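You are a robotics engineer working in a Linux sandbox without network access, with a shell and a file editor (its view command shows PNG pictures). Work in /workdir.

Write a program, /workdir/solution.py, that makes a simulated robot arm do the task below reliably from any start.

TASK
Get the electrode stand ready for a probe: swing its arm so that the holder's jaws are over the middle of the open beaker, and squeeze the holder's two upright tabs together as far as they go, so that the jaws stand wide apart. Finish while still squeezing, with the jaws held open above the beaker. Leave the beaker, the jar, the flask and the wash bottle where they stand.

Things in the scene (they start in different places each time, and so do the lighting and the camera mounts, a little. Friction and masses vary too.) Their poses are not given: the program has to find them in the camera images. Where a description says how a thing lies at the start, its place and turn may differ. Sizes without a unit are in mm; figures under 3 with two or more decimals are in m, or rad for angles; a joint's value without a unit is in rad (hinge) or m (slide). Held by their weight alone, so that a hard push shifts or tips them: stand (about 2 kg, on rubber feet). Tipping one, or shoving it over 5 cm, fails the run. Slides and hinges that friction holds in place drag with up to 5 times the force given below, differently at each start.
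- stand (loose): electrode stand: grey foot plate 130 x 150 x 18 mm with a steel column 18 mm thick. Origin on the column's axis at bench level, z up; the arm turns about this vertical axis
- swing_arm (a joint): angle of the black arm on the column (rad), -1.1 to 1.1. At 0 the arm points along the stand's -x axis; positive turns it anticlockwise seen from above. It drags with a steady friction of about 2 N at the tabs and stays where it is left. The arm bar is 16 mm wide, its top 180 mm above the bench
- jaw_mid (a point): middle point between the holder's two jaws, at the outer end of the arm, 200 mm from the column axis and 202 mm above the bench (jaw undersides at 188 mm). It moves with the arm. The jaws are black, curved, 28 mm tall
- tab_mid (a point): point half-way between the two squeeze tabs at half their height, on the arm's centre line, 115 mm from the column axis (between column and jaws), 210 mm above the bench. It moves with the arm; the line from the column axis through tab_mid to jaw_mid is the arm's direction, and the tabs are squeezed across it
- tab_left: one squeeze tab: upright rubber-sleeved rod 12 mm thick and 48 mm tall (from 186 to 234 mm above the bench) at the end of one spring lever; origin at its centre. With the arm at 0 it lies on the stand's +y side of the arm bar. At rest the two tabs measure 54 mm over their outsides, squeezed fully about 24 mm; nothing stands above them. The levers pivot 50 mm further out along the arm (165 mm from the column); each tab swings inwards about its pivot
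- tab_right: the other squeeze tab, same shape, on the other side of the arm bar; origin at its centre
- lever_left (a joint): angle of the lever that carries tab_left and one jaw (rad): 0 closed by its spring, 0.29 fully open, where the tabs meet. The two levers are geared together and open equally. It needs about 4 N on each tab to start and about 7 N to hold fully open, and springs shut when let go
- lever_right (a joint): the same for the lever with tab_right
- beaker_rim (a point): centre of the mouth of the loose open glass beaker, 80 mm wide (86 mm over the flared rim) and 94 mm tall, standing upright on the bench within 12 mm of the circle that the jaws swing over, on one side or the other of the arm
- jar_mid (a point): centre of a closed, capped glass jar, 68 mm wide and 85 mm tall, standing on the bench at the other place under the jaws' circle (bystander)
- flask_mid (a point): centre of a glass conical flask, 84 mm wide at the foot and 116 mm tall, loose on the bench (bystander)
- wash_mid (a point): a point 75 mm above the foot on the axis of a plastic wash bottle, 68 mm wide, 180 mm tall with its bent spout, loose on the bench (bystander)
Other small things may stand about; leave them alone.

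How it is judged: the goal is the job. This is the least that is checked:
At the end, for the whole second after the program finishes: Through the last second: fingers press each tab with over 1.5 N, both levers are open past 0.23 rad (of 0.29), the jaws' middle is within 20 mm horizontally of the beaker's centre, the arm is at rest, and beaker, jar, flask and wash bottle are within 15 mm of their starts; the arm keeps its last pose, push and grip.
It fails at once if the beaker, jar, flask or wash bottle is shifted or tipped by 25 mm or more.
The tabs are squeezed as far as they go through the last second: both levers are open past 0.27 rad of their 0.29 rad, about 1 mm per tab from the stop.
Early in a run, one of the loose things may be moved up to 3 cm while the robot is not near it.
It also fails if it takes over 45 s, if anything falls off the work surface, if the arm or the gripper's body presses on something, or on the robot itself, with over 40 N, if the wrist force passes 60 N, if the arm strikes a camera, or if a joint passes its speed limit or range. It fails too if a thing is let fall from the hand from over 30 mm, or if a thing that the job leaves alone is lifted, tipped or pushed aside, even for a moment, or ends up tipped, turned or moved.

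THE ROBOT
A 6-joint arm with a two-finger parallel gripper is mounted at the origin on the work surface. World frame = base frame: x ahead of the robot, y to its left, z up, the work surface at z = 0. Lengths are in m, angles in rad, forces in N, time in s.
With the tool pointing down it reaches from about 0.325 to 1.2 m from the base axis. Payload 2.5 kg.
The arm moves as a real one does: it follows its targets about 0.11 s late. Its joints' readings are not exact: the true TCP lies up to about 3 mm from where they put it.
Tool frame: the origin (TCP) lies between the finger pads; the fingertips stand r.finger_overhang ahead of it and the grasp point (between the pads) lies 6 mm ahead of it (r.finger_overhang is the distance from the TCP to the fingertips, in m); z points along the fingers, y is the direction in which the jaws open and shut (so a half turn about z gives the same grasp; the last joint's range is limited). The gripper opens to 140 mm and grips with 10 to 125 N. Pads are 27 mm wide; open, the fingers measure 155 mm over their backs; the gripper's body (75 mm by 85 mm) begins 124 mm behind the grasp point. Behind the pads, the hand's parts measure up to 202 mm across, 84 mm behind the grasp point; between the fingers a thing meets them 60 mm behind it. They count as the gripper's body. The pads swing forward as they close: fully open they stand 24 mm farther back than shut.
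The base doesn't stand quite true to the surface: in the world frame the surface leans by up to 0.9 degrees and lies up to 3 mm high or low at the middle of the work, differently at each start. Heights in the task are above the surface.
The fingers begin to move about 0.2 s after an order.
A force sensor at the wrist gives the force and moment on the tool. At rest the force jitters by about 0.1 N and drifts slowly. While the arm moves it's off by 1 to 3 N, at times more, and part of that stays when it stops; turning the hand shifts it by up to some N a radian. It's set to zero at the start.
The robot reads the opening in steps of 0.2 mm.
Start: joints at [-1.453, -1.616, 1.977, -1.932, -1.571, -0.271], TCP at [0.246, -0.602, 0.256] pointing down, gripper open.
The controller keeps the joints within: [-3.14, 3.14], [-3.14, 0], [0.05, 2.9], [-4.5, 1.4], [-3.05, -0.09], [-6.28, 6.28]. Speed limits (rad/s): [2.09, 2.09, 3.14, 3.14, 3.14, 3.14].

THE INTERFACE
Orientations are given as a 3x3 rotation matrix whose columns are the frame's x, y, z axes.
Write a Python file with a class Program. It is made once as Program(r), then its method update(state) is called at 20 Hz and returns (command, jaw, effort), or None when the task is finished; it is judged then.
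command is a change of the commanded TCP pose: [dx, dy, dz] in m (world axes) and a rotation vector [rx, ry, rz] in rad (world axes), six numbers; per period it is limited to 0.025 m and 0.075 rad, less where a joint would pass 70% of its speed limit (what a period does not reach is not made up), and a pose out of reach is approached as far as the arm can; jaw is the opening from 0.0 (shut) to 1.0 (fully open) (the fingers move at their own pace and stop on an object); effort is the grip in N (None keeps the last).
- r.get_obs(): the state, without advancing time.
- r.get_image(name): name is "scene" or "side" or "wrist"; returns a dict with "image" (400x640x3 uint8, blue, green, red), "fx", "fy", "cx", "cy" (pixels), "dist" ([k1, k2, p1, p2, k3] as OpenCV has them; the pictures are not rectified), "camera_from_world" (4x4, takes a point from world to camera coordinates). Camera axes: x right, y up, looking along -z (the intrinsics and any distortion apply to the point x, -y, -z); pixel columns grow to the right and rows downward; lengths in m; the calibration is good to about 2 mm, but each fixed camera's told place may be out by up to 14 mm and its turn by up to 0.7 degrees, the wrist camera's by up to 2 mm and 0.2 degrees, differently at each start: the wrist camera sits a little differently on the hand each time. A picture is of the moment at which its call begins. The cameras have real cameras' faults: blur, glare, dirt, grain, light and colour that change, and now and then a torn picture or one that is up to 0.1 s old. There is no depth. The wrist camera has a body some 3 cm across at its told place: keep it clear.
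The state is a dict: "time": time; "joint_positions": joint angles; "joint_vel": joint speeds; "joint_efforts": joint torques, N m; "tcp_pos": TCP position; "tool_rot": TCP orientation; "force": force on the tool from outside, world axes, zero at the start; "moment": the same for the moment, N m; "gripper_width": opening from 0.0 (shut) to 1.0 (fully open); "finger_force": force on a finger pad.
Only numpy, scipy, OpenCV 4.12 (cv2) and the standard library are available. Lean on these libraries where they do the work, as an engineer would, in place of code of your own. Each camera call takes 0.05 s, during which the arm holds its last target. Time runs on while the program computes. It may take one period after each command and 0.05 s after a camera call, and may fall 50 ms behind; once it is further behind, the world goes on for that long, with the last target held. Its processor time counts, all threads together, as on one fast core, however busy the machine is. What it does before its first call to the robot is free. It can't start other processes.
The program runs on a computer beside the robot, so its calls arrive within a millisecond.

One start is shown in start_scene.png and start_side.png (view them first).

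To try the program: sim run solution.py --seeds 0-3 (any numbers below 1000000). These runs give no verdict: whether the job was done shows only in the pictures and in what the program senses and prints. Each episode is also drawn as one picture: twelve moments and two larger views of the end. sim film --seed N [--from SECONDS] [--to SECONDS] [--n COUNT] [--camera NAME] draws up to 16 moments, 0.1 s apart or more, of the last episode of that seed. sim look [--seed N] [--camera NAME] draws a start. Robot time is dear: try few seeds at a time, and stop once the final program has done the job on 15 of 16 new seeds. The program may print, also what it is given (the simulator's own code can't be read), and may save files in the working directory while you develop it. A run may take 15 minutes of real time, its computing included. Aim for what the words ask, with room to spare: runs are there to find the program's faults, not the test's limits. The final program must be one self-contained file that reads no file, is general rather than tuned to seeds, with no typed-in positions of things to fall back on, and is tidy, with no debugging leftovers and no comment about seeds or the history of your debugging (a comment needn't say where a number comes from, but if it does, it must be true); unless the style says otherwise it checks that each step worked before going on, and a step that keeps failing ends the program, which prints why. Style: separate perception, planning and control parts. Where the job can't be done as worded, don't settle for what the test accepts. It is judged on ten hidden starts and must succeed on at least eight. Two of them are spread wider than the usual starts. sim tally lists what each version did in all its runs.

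View /workdir/start_scene.png

View /workdir/start_side.png

```bash
cd /workdir; ls -la; sim --help; sim run --help; sim look --help; sim film --help; nproc; python3 -c "import cv2,scipy,numpy;print(cv2.__version__,scipy.__version__,numpy.__version__)"
```

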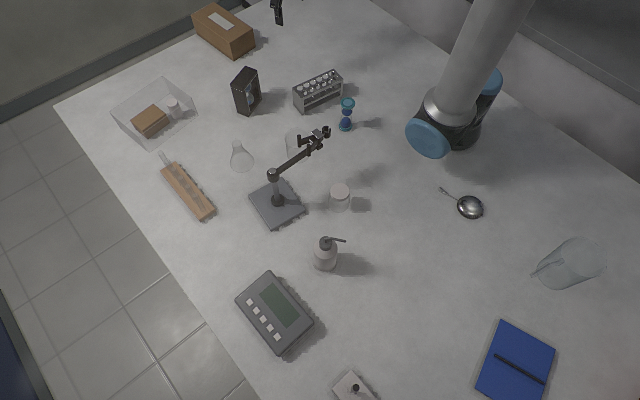

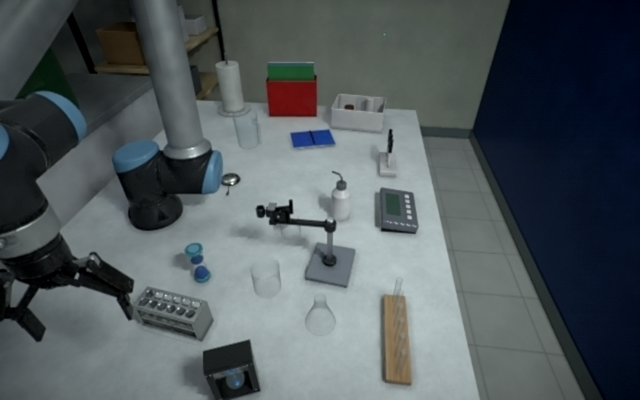

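```text
total 640
drwxr-xr-x  3 agent agent   4096 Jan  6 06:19 .
drwxr-xr-x 23 root  root    4096 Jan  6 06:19 ..
drwxr-xr-x  2 agent agent   4096 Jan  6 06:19 pics
-rw-r--r--  1 agent agent 355002 Jan  1  1970 start_scene.png
-rw-r--r--  1 agent agent 284786 Jan  1  1970 start_side.png
usage: sim [-h] {run,look,film,tally} ...

positional arguments:
  {run,look,film,tally}

options:
  -h, --help            show this help message and exit
usage: sim run [-h] [--seeds SEEDS] [--film] program

positional arguments:
  program

options:
  -h, --help     show this help message and exit
  --seeds SEEDS
  --film
usage: sim look [-h] [--seed SEED] [--camera CAMERA]

options:
  -h, --help       show this help message and exit
  --seed SEED
  --camera CAMERA
usage: sim film [-h] [--seed SEED] [--from START] [--to STOP] [--n N]
                [--camera CAMERA]

options:
  -h, --help       show this help message and exit
  --seed SEED
  --from START
  --to STOP
  --n N
  --camera CAMERA
4
4.12.0 1.16.1 2.3.5
```

```bash
cd /workdir; ls pics; for s in 0 1 2 3 4 5; do sim look --seed $s; done; sim look --seed 0 --camera wrist; ls pics
```

```text
picture: /workdir/pics/look_1.png
picture: /workdir/pics/look_2.png
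picture: /workdir/pics/look_3.png
picture: /workdir/pics/look_4.png
picture: /workdir/pics/look_5.png
picture: /workdir/pics/look_6.png
picture: /workdir/pics/look_7.png
look_1.png
look_2.png
look_3.png
look_4.png
look_5.png
look_6.png
look_7.png
```

```bash
cd /workdir; python3 -c "
import cv2,numpy as np
im=[cv2.imread(f'pics/look_{i}.png') for i in range(1,8)]
print([i.shape for i in im])
"
```

View /workdir/pics/look_1.png

```text
[(400, 640, 3), (400, 640, 3), (400, 640, 3), (400, 640, 3), (400, 640, 3), (400, 640, 3), (400, 640, 3)]
```

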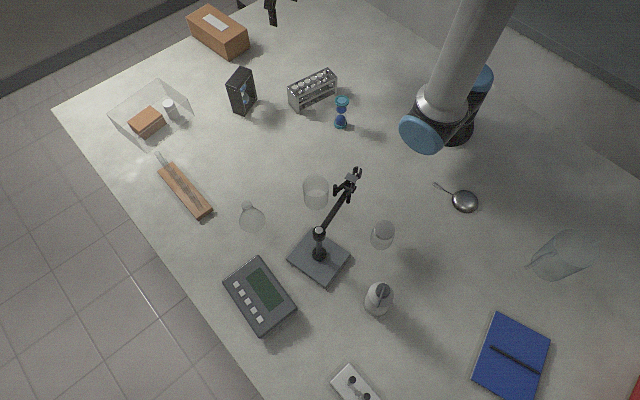

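```bash
cd /workdir; mkdir -p dev; python3 -c "
import cv2,numpy as np
im=[cv2.imread(f'pics/look_{i}.png') for i in range(2,8)]
cv2.imwrite('dev/m.png',np.vstack([np.hstack(im[i:i+2]) for i in (0,2,4)]))
"
```

View /workdir/dev/m.png

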